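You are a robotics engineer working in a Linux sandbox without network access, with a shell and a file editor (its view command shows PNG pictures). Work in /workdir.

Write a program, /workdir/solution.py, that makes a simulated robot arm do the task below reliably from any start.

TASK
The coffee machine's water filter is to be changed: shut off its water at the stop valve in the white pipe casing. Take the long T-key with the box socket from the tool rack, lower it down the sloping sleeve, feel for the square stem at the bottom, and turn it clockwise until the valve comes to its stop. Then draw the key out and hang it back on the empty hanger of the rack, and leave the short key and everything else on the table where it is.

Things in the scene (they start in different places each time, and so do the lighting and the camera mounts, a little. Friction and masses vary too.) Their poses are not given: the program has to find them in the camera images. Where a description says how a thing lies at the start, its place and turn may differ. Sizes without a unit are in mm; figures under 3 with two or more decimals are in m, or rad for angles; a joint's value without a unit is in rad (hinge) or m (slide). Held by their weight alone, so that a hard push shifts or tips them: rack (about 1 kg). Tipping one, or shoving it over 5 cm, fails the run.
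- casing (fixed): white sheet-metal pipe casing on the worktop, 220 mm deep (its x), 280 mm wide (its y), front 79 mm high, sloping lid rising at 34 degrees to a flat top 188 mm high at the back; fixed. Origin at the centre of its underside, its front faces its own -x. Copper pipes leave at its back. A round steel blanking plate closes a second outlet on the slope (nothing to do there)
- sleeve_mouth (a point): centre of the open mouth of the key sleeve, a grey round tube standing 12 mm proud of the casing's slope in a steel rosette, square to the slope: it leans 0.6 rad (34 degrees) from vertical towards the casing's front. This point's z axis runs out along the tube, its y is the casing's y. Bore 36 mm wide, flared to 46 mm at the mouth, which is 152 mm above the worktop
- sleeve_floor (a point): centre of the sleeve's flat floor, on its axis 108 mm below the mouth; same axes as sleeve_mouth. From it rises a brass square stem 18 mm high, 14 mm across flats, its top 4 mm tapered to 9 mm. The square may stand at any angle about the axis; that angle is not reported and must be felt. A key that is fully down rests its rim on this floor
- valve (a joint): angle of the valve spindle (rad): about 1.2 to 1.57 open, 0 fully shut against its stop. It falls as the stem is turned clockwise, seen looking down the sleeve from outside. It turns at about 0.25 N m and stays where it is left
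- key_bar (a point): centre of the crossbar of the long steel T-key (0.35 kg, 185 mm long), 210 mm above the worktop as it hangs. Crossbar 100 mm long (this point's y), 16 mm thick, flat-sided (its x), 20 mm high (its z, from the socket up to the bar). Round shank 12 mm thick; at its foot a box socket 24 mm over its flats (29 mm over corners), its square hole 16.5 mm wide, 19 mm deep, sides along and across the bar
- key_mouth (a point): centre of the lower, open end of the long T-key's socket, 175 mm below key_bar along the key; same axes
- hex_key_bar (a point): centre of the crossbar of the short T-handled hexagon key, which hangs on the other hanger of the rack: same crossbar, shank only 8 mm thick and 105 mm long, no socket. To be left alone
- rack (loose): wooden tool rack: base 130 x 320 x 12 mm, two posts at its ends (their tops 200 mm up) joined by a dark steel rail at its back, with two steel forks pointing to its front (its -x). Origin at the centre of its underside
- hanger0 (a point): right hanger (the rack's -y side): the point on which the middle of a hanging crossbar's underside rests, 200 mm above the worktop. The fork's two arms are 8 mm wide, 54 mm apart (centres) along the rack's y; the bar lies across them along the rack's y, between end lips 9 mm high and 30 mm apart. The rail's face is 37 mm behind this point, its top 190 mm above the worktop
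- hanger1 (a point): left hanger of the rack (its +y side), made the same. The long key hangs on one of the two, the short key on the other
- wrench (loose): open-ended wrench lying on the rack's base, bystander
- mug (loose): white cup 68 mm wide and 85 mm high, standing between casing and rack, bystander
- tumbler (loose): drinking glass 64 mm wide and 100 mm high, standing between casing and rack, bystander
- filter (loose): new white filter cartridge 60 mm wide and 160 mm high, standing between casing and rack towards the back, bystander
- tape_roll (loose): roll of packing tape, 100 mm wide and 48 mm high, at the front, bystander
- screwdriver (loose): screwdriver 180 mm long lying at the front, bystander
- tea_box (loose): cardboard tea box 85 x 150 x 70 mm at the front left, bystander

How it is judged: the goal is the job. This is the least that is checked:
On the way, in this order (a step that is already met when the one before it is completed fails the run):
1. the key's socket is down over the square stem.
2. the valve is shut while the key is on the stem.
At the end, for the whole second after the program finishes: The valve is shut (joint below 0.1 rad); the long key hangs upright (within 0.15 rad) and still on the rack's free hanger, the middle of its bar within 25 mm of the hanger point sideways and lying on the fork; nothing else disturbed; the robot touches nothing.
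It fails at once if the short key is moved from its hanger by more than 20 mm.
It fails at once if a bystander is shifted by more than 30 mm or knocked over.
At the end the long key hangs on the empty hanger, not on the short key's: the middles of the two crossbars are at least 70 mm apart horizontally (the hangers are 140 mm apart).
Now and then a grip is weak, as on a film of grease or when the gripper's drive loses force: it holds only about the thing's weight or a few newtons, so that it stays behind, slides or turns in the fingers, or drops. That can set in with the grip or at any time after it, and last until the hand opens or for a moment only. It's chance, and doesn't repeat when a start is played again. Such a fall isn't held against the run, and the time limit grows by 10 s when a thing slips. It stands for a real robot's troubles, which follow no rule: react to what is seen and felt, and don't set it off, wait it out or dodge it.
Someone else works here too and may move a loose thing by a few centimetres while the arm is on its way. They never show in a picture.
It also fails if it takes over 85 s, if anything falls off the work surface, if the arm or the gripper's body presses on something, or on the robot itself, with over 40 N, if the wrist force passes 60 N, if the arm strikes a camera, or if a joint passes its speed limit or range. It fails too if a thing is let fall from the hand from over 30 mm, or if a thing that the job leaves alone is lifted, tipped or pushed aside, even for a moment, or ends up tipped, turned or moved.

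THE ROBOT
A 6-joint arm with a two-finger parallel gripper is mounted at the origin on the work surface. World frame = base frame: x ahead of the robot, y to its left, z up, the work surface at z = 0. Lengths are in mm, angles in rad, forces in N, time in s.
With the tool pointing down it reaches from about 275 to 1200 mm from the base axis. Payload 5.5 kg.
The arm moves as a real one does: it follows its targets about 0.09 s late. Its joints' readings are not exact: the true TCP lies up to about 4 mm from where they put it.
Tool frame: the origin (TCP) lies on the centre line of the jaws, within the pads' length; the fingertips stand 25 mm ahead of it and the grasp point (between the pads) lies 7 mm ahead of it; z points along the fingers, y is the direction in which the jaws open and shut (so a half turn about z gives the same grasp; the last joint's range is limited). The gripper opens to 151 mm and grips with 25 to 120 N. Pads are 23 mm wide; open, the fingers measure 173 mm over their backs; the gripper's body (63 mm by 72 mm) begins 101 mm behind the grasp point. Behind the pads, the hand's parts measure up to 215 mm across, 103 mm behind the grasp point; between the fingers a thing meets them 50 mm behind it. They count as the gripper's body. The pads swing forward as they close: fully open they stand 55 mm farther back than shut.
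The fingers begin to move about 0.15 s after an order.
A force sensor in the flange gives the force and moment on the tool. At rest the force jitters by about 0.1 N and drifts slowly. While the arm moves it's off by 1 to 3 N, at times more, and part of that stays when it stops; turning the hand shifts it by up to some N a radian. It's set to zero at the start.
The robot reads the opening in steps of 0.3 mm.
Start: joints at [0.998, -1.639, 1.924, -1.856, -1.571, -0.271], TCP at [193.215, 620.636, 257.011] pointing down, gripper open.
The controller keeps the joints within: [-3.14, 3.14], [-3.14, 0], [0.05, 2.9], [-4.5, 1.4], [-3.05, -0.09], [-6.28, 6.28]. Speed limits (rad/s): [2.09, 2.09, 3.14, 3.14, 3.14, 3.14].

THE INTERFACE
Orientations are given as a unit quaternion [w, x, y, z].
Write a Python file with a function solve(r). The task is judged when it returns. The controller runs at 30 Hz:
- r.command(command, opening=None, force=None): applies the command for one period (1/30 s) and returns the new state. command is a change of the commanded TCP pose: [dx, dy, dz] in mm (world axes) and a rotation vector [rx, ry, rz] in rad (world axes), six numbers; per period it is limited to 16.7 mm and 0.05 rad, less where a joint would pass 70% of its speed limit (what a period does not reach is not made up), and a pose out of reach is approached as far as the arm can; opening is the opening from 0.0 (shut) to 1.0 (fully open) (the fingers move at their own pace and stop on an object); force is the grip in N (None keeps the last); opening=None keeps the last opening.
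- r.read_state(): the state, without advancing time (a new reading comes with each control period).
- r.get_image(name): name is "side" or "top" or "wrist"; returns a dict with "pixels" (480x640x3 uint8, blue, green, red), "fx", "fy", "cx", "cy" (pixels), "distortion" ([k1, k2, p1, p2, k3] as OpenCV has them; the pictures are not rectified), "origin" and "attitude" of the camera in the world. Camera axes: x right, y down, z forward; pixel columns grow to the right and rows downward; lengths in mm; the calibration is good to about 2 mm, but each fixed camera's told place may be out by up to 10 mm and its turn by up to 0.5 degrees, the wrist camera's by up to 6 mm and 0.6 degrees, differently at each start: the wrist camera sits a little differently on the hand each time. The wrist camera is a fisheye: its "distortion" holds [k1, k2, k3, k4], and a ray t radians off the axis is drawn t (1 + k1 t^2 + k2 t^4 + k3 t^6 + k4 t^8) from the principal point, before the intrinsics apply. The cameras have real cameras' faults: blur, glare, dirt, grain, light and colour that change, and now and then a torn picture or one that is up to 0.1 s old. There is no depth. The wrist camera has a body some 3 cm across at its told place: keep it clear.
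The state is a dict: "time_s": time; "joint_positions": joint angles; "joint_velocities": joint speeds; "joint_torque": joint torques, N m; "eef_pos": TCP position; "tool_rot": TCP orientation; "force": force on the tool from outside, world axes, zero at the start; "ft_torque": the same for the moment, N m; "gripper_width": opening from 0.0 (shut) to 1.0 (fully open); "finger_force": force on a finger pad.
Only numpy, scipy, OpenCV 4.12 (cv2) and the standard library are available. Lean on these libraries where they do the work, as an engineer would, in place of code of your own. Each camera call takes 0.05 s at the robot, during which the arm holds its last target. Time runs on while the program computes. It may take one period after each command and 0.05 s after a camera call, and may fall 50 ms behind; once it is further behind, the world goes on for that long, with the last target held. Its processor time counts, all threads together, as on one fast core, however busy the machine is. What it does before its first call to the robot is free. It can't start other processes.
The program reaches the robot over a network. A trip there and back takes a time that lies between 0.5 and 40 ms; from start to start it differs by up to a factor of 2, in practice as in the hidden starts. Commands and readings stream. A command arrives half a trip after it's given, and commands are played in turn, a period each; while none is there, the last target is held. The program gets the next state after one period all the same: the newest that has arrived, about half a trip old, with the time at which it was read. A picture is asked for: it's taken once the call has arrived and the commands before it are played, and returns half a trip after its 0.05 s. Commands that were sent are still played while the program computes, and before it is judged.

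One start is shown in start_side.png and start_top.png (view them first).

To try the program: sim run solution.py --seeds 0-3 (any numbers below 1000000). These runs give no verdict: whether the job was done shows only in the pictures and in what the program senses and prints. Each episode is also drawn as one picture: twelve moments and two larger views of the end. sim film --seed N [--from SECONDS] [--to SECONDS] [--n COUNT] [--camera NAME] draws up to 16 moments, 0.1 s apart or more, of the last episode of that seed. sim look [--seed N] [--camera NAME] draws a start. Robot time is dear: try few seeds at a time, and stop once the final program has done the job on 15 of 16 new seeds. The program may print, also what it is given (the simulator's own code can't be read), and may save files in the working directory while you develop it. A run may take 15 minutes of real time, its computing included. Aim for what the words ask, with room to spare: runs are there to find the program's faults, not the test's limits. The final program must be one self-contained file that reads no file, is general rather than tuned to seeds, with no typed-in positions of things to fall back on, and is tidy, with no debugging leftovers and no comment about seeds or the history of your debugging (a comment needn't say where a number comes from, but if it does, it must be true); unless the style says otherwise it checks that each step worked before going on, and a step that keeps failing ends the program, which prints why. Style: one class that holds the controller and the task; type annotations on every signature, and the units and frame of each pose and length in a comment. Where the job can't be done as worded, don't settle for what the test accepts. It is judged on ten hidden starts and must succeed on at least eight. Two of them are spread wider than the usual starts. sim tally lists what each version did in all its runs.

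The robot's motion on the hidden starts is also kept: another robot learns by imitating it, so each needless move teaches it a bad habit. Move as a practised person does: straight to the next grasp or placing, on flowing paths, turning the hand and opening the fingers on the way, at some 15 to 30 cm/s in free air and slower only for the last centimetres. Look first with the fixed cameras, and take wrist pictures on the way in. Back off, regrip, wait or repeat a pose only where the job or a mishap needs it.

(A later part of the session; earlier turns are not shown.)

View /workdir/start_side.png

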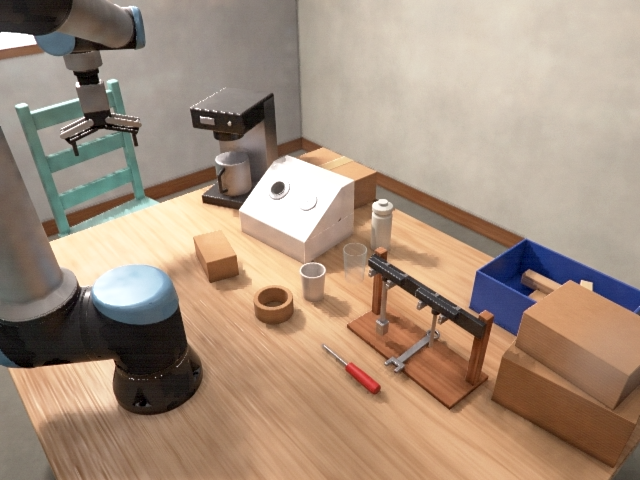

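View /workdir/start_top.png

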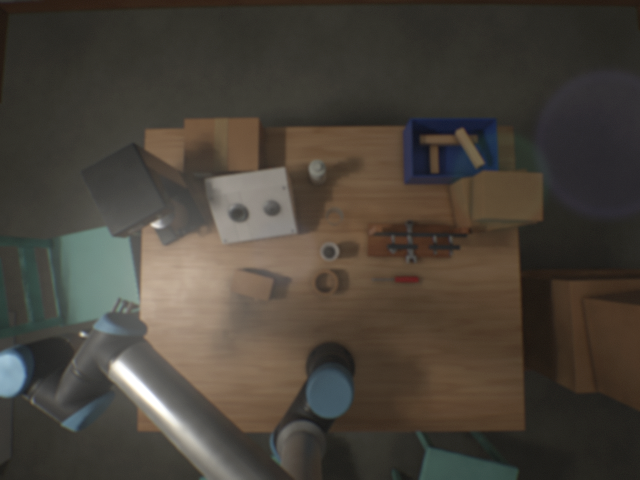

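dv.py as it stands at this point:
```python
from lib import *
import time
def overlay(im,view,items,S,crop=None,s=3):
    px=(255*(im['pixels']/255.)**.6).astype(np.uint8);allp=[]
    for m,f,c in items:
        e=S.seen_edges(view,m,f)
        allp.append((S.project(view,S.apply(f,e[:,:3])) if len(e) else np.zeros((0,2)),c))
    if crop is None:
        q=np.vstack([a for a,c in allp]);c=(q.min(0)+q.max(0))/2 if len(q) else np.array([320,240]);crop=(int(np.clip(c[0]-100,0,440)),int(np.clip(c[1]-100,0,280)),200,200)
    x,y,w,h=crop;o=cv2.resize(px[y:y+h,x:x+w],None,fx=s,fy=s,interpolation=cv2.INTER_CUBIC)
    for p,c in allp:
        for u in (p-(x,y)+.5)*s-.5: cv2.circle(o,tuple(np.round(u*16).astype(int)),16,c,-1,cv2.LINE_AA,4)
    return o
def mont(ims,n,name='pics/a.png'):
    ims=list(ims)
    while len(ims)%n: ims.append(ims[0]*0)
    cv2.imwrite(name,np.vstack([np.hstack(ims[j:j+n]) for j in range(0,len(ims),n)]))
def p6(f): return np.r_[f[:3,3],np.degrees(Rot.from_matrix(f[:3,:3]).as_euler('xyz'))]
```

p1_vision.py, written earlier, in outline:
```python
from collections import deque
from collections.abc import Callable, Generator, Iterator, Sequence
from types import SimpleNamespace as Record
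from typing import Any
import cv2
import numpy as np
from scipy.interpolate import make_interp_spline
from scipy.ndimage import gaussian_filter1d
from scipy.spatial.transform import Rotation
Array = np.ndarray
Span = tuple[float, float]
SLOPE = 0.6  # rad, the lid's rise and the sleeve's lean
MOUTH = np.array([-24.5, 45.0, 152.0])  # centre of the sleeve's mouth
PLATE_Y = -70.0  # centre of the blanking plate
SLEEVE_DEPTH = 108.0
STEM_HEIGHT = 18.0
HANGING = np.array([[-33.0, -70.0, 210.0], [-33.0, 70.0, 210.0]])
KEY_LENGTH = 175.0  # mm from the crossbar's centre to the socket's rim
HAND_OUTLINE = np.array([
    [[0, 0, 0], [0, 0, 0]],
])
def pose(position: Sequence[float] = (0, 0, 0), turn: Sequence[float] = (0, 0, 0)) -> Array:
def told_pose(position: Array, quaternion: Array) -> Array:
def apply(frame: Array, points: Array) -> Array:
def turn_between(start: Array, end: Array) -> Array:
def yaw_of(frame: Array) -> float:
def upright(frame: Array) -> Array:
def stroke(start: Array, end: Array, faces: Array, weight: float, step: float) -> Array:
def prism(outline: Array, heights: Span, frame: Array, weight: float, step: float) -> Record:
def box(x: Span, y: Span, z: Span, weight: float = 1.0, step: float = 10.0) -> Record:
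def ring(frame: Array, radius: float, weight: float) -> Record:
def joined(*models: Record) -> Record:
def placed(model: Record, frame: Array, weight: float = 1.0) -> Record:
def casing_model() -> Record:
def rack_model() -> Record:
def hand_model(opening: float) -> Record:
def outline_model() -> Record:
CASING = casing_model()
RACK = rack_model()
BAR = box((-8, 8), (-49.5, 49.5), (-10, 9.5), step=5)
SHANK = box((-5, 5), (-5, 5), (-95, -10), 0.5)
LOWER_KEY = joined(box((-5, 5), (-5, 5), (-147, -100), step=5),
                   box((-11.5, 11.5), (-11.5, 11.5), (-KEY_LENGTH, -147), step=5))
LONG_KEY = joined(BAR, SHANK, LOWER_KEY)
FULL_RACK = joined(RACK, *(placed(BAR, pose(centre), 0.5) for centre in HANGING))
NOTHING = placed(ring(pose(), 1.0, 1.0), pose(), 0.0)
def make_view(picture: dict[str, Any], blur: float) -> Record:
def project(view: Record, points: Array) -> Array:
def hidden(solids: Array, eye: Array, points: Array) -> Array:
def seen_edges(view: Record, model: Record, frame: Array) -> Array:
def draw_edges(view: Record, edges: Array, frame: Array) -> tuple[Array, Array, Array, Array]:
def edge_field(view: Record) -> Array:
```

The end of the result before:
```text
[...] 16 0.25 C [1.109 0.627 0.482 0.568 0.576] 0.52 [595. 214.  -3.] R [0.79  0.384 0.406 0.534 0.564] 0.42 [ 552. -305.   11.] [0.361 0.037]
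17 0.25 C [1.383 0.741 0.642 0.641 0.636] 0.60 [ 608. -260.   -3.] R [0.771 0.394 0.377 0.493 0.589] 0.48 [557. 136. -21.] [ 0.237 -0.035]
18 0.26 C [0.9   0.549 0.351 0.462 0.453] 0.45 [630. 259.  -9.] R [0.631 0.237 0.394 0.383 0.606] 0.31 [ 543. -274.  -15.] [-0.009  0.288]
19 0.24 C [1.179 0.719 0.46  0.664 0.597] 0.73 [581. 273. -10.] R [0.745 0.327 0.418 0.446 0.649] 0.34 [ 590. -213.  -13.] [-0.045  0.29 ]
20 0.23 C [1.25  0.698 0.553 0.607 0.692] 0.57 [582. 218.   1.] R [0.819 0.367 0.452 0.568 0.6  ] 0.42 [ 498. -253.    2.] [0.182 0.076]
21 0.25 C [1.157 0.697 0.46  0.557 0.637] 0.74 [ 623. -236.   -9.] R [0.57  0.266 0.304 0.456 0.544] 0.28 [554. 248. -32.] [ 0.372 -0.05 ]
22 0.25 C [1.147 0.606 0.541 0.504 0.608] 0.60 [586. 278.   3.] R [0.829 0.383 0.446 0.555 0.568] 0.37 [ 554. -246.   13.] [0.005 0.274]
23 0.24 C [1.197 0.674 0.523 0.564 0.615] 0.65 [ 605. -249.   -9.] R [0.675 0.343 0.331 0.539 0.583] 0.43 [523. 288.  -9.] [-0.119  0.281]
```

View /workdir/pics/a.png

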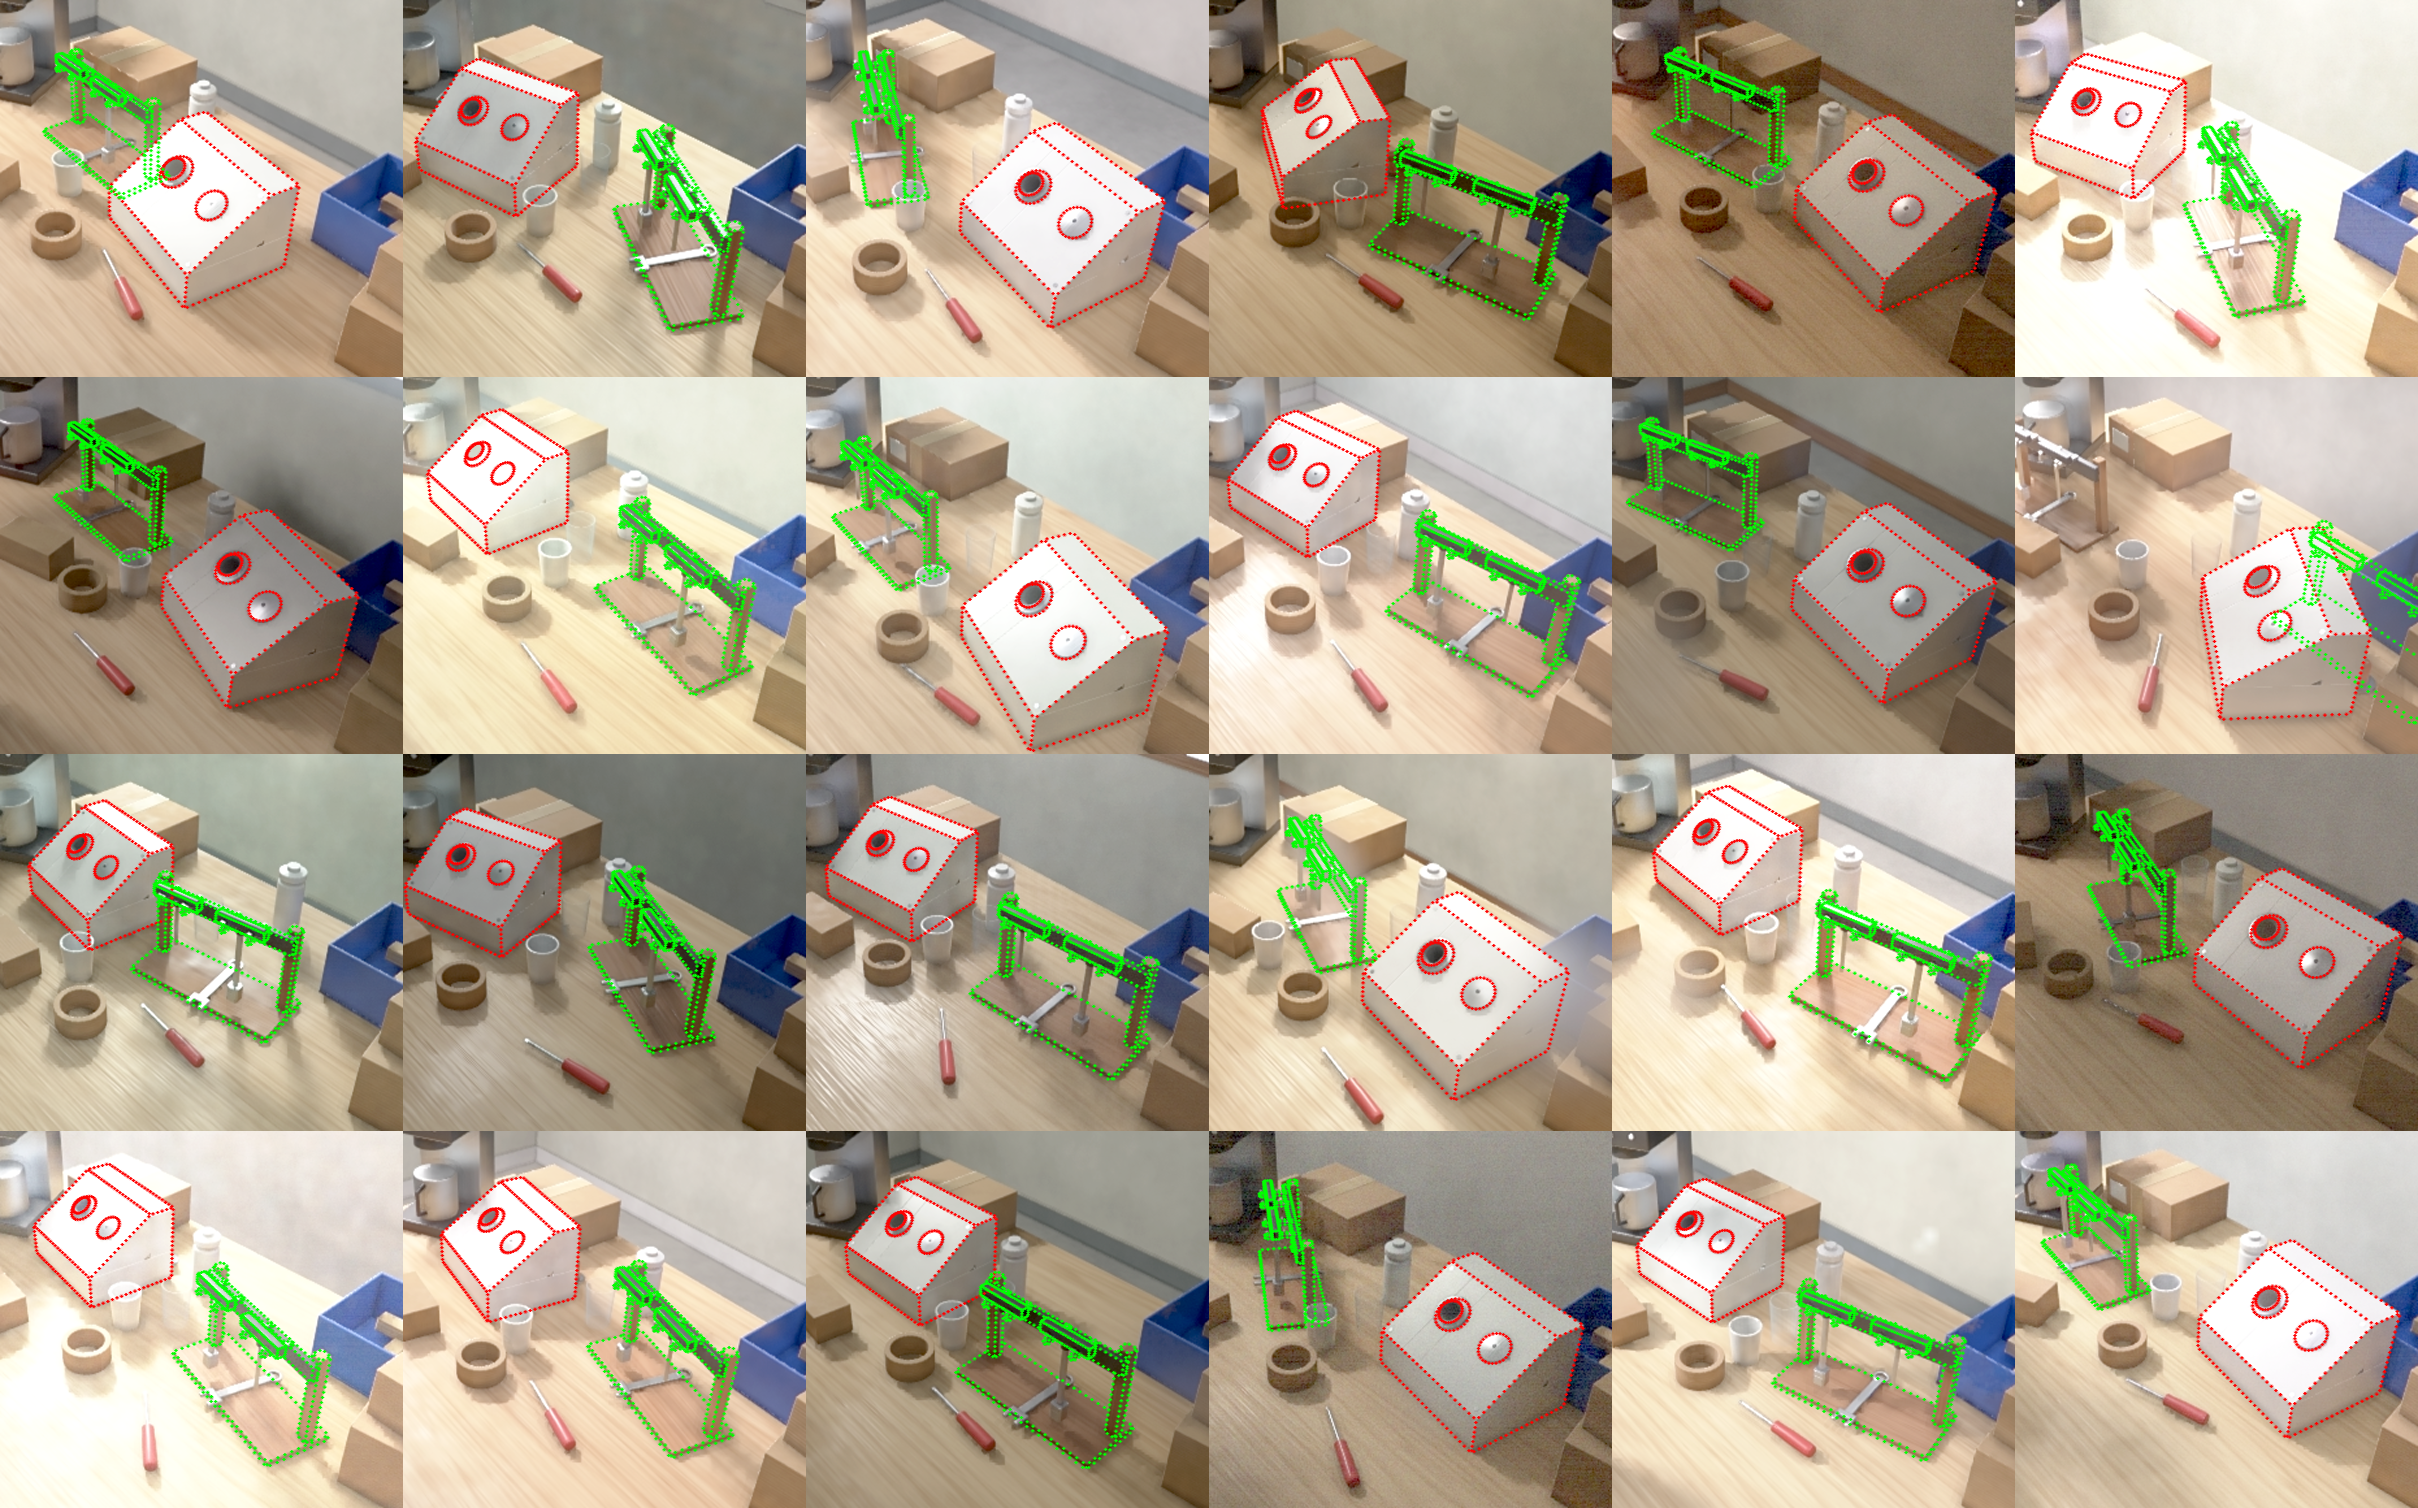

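```bash
cd /workdir; cat > t_hand.py <<'E'
from dv import *
import p1_vision as S
from scipy.optimize import least_squares
D=[load(i) for i in range(24)];V=[S.make_view(d['wrist'][0],.7) for d in D]
T=S.told_pose(D[0]['state']['eef_pos'],D[0]['state']['tool_rot']);C=np.linalg.inv(T)@V[0].camera
for v in V: v.camera=C
# initial strokes from symmetric pixel pairs in seed 0
def tri(l,r):
    l=np.array([110,270])+(np.array(l)-2)/5;r=np.array([110,270])+(np.array(r)-2)/5
    return least_squares(lambda p:np.r_[S.project(V[0],np.array([p*(1,-1,1),p])).ravel()-np.r_[l,r]],[0,50,-60]).x
def onx(r,x):
    r=np.array([110,270])+(np.array(r)-2)/5
    return np.r_[x,least_squares(lambda p:S.project(V[0],np.array([[x,*p]]))[0]-r,[50,-60]).x]
print(tri((465,60),(1417,60)),tri((485,180),(1400,180)),tri((412,60),(1470,58)),tri((318,165),(1558,168)),tri((310,170),(1565,172)),tri((810,320),(1010,325)),tri((828,360),(993,360)),tri((52,225),(1832,228)),tri((712,420),(1080,440)))
print(onx((1417,60),11.5),onx((1400,180),-11.5),onx((1415,210),-11.5),onx((1470,58),11.5),onx((1558,168),11.5))
for x in (10,14,18,22,26):print(onx((1565,172),x),onx((1020,322),x),onx((993,360),x),onx((940,380),x))
E
python3 t_hand.py
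```

```text
[-3.295 86.295 -9.196] [-28.095  86.477 -10.322] [  0.167  93.515 -16.484] [ -4.837  99.062 -46.411] [ -4.15   99.048 -49.016] [ -7.912  12.813 -73.653] [-12.932  10.654 -75.24 ] [  4.603 126.095 -84.814] [  -2.462   20.028 -100.297]
[ 11.5    74.715 -38.063] [-11.5    76.242 -35.418] [-11.5    76.069 -44.476] [ 11.5    83.641 -37.946] [ 11.5    84.405 -71.359]
[ 10.     86.379 -70.104] [ 10.     13.51  -95.804] [  10.      10.701 -102.096] [  10.       5.501 -105.286]
[ 14.     82.66  -76.417] [  14.      13.38  -100.851] [  14.      10.709 -106.833] [  14.       5.765 -109.867]
[ 18.     78.941 -82.729] [  18.      13.25  -105.898] [  18.      10.717 -111.57 ] [  18.       6.029 -114.447]
[ 22.     75.223 -89.042] [  22.      13.119 -110.945] [  22.      10.725 -116.308] [  22.       6.293 -119.027]
[ 26.     71.504 -95.355] [  26.      12.989 -115.992] [  26.      10.733 -121.045] [  26.       6.558 -123.607]
```

```bash
cd /workdir; cat >> t_hand.py <<'E'
print('----')
H=np.array([[onx((1417,60),11.5),onx((1400,180),-11.5)],[onx((1400,180),-11.5),onx((1414,208),-11.5)],[onx((1420,59),11.5),onx((1465,58),11.5)],
 [onx((1476,64),11.5),onx((1550,160),11.5)],[onx((1550,178),9),onx((1290,248),9)],[onx((1290,248),9),onx((1025,321),9)],[onx((993,345),9),onx((995,376),0)],[onx((1637,185),9),onx((1634,212),0)],[onx((985,380),20),onx((912,380),20)]])
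H[0,:,1]=75.5;H[1,:,1]=75.5;H[0,:,2]=-36.5;H[1,0,2]=-36.5;H[2,:,2]=-36.5;H[2,0,1]=76;H[-1,1,1]=0
sig=np.full(H.shape,3.);sig[0:2,:,:2]=.2;sig[2:4,:,0]=.3;sig[-1,1,1]=.01;H0=H.copy()
F=[np.eye(4)]*24;X=np.zeros((24,6))
def pts(H,n=6):
    St=np.vstack([H,H*(1,-1,1)]);u=((np.arange(n)+.5)/n)[None,:,None]
    P=(St[:,:1]*(1-u)+St[:,1:]*u).reshape(-1,3);d=St[:,1]-St[:,0];d/=np.linalg.norm(d,axis=1,keepdims=True)
    return P,np.repeat(d,n,0)
piv=S.pose((91,11,-198));fr=lambda x:piv@S.pose(x[:3],x[3:])@np.linalg.inv(piv)
S.HAND_OUTLINE=H;m=S.outline_model()
for i,v in enumerate(V):
    s,f=S.finish(S.search(v,m,np.eye(4),(7,7),1,[0]))[0]
    q,f=S.finish(S.fit(v,m,f,(3,3,3,.006,.006,.006),(6,4,3,2,2)));g=np.linalg.inv(piv)@f@piv;X[i]=np.r_[g[:3,3],Rot.from_matrix(g[:3,:3]).as_rotvec()]
for it in range(3):
    P,d=pts(H);obs=[]
    for i,v in enumerate(V):
        _,px,n,_=S.draw_edges(v,np.c_[P,d],fr(X[i]));o,c=S.nearest_edges(v,px,n,2.5);obs.append((px+n*o[:,None],n,c))
    def res(z):
        Hh=z[:H.size].reshape(H.shape);Xx=z[H.size:].reshape(24,6);P,_=pts(Hh)
        r=[np.sum((S.project(V[0],S.apply(fr(x),P))-p)*n,1)*c/.5 for x,(p,n,c) in zip(Xx,obs)]
        r=np.concatenate(r);r=np.sign(r)*np.sqrt(np.log1p(r*r))
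        return np.r_[r,((Hh-H0)/sig).ravel(),(Xx/[2.5,2.5,2.5,.004,.004,.004]).ravel(),(Hh[0,0,2]-Hh[0,1,2])*5]
    z=least_squares(res,np.r_[H.ravel(),X.ravel()],x_scale=np.r_[np.ones(H.size),np.tile([1,1,1,.003,.003,.003],24)],max_nfev=15);H=z.x[:H.size].reshape(H.shape);X=z.x[H.size:].reshape(24,6);print(z.cost)
print(np.round(H,1).tolist());print(X*[1,1,1,57.3,57.3,57.3],X.mean(0),X.std(0))
S.HAND_OUTLINE=H;m=S.outline_model()
mont([overlay(D[i]['wrist'][0],V[i],[(m,fr(X[i]),(0,255,0))],S,(140,265,320,100),3) for i in range(12)],2)
E
python3 t_hand.py | sed -n '/----/,$p'
```

View /workdir/pics/a.png

```text
----
574.9044678404916
574.221791313735
551.9551438277159
[[[11.5, 75.3, -34.1], [-11.5, 75.4, -34.2]], [[-11.5, 75.6, -36.3], [-11.5, 75.6, -43.7]], [[11.5, 76.2, -36.0], [11.5, 82.6, -34.8]], [[11.6, 83.8, -39.5], [11.5, 84.2, -68.6]], [[11.2, 84.9, -71.5], [12.2, 46.5, -85.0]], [[11.1, 46.0, -83.8], [11.5, 14.3, -94.8]], [[9.1, 8.4, -98.6], [-0.4, 8.1, -98.7]], [[4.3, 93.3, -72.2], [7.3, 100.2, -64.4]], [[16.8, 11.6, -112.3], [13.9, 0.0, -108.1]]]
[[-1.34   2.759  0.504  0.5   -0.14  -0.13 ]
 [-0.719 -3.905  1.046  0.216  0.031 -0.187]
 [-3.18   0.734  2.885 -0.161  0.029  0.211]
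 [ 1.745  0.701  0.183  0.287 -0.029 -0.052]
 [-0.946 -3.126 -1.56   0.153 -0.054 -0.107]
 [ 2.356 -1.349 -4.219 -0.086  0.04   0.54 ]
 [ 1.887  1.936 -1.864  0.186 -0.142 -0.232]
 [ 1.388 -2.384  1.419 -0.048 -0.165 -0.386]
 [ 0.07  -2.346  1.096 -0.23  -0.047  0.184]
 [ 0.994  2.334  0.572 -0.015  0.186  0.033]
 [-2.233 -3.387  4.797  0.345  0.024 -0.149]
 [-3.311  0.683  4.117 -0.374 -0.087 -0.08 ]
 [ 3.132  0.511 -1.214  0.366  0.166  0.227]
 [ 0.956  2.756 -0.68  -0.167  0.228  0.122]
 [-1.197  2.262  1.16   0.342  0.02   0.118]
 [ 2.893 -4.937 -0.845  0.251 -0.268  0.095]
 [-1.035 -1.08  -0.976 -0.092 -0.205  0.149]
 [ 4.45  -1.268 -1.31  -0.254  0.266  0.23 ]
 [-1.49   1.035 -2.036 -0.09  -0.046  0.29 ]
 [-0.644 -2.696  1.88  -0.007  0.317  0.345]
 [ 1.613  0.465  0.512  0.209 -0.022 -0.085]
 [ 2.956 -0.383  1.075 -0.18   0.185 -0.089]
 [-1.238  0.105  3.738 -0.06   0.272 -0.341]
 [ 0.882  0.331 -2.109 -0.186 -0.261  0.145]] [ 0.333 -0.427  0.34   0.001  0.     0.001] [2.035 2.164 2.124 0.004 0.003 0.004]
```

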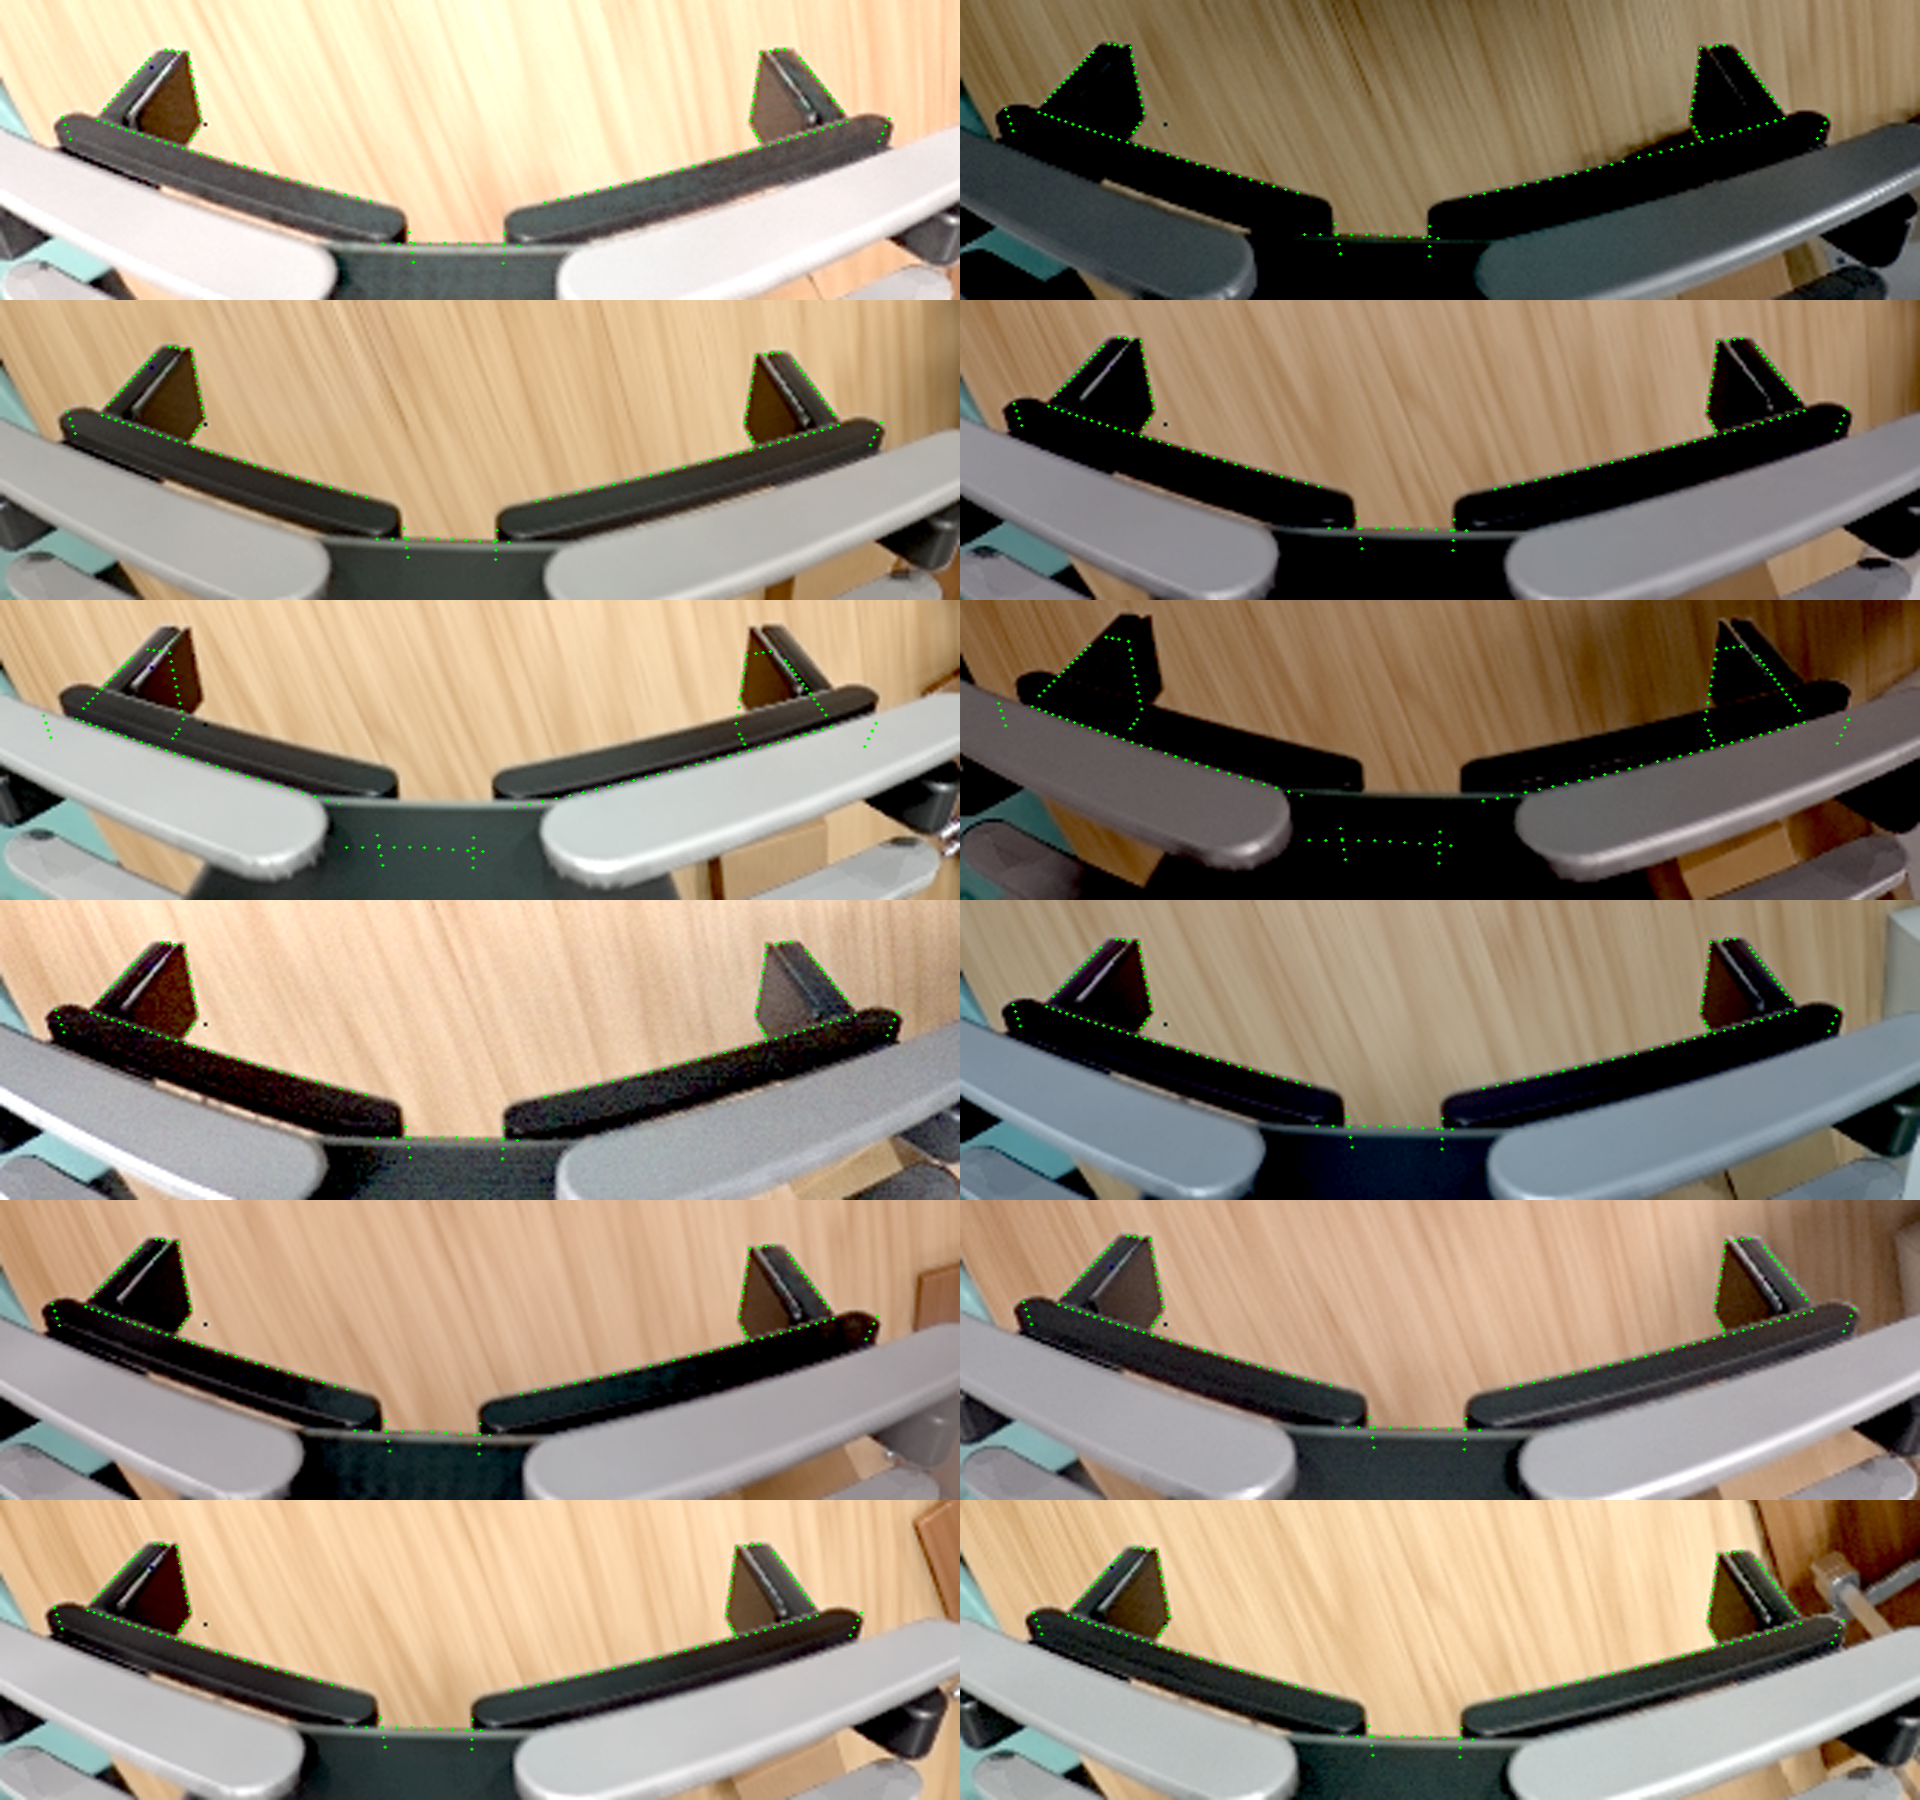

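```bash
cd /workdir; python3 - <<'E'
t=open('t_hand.py').read()
t=t.replace("""    s,f=S.finish(S.search(v,m,np.eye(4),(7,7),1,[0]))[0]
    q,f=S.finish(S.fit(v,m,f,(3,3,3,.006,.006,.006),(6,4,3,2,2)));""","""    q,f=max((S.finish(S.fit(v,m,S.pose((x,y,z)),(3,3,3,.006,.006,.006),(5,4,3,2,2))) for x in (-3,0,3) for y in (-4,0,4) for z in (-3,3)),key=lambda a:a[0]);print('%.2f'%q,end=' ');""")
t=t.replace("(Hh[0,0,2]-Hh[0,1,2])*5]","(Hh[0,0,2]-Hh[0,1,2])*5,(np.diff(Hh-H0,axis=1)/.7).ravel(),((Hh[1,0]-Hh[0,1])*5),((Hh[2,0]-Hh[0,0])[2]*5),((Hh[3,0]-H0[3,0]-Hh[2,1]+H0[2,1])*2),(Hh[4,1]-Hh[5,0])*5,(Hh-H0)[6:8,:,0].ravel()*2]")
t=t.replace("[onx((1637,185),9),onx((1634,212),0)],","").replace("[onx((993,345),9),onx((995,376),0)]","[onx((993,345),9),onx((993,376),2)]").replace("(Hh-H0)[6:8,:,0]","(Hh-H0)[6:7,:,0]")
t+="\npickle.dump((H,X),open('data/hand.pkl','wb'))\n"
open('t_hand.py','w').write(t)
E
python3 t_hand.py | sed -n '/----/,$p'
```

View /workdir/pics/a.png

```text
----
0.75 0.62 0.73 0.73 0.73 0.68 0.77 0.77 0.78 0.74 0.77 0.72 0.68 0.73 0.74 0.72 0.71 0.64 0.67 0.65 0.65 0.59 0.63 0.75 543.8878966582569
470.26784582177413
415.8404785581109
[[[11.5, 75.2, -34.0], [-11.4, 75.4, -33.9]], [[-11.3, 75.6, -33.9], [-11.4, 75.7, -41.4]], [[11.0, 76.6, -34.1], [11.5, 83.1, -34.1]], [[11.5, 84.1, -37.8], [11.4, 84.4, -67.0]], [[12.5, 85.4, -72.2], [12.3, 46.3, -84.5]], [[12.3, 46.3, -84.5], [13.1, 14.8, -96.0]], [[9.0, 8.3, -100.7], [1.9, 9.3, -98.2]], [[13.7, 10.0, -107.9], [13.9, -0.0, -107.5]]]
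[[-1.591  2.974  0.158  0.55  -0.133 -0.103]
 [-1.044 -3.915  0.717  0.206  0.06  -0.167]
 [-3.415  0.838  2.478 -0.143  0.043  0.243]
 [ 1.516  0.89  -0.231  0.328 -0.017 -0.009]
 [ 1.859  0.241  6.755  0.245 -0.014 -0.281]
 [ 5.242  1.81   4.66  -0.027  0.015  0.294]
 [ 1.66   2.122 -2.334  0.228 -0.118 -0.197]
 [ 1.051 -2.13   0.952  0.007 -0.116 -0.34 ]
 [-0.178 -2.225  0.684 -0.213 -0.028  0.218]
 [ 0.828  2.271  0.041 -0.027  0.213 -0.006]
 [-2.649 -3.306  4.562  0.323  0.049 -0.137]
 [-3.421  0.805  3.652 -0.354 -0.1   -0.067]
 [ 3.146  0.502 -1.666  0.327  0.089  0.27 ]
 [ 0.705  2.855 -1.118 -0.148  0.247  0.147]
 [-1.117  1.933  0.705  0.258 -0.056  0.08 ]
 [ 2.687 -4.679 -1.381  0.299 -0.248  0.135]
 [-1.252 -1.034 -1.419 -0.091 -0.187  0.154]
 [ 4.334 -1.186 -1.735 -0.246  0.243  0.265]
 [-1.488  1.332 -2.415 -0.032 -0.097  0.323]
 [-0.97  -2.549  1.498  0.015  0.349  0.388]
 [ 1.435  0.571  0.093  0.227 -0.031 -0.061]
 [ 2.529 -0.661  0.697 -0.26   0.247 -0.121]
 [-1.567  0.202  3.358 -0.051  0.3   -0.319]
 [ 0.638  0.409 -2.584 -0.181 -0.236  0.169]] [ 0.372 -0.08   0.672  0.001  0.     0.001] [2.256 2.095 2.434 0.004 0.003 0.004]
```

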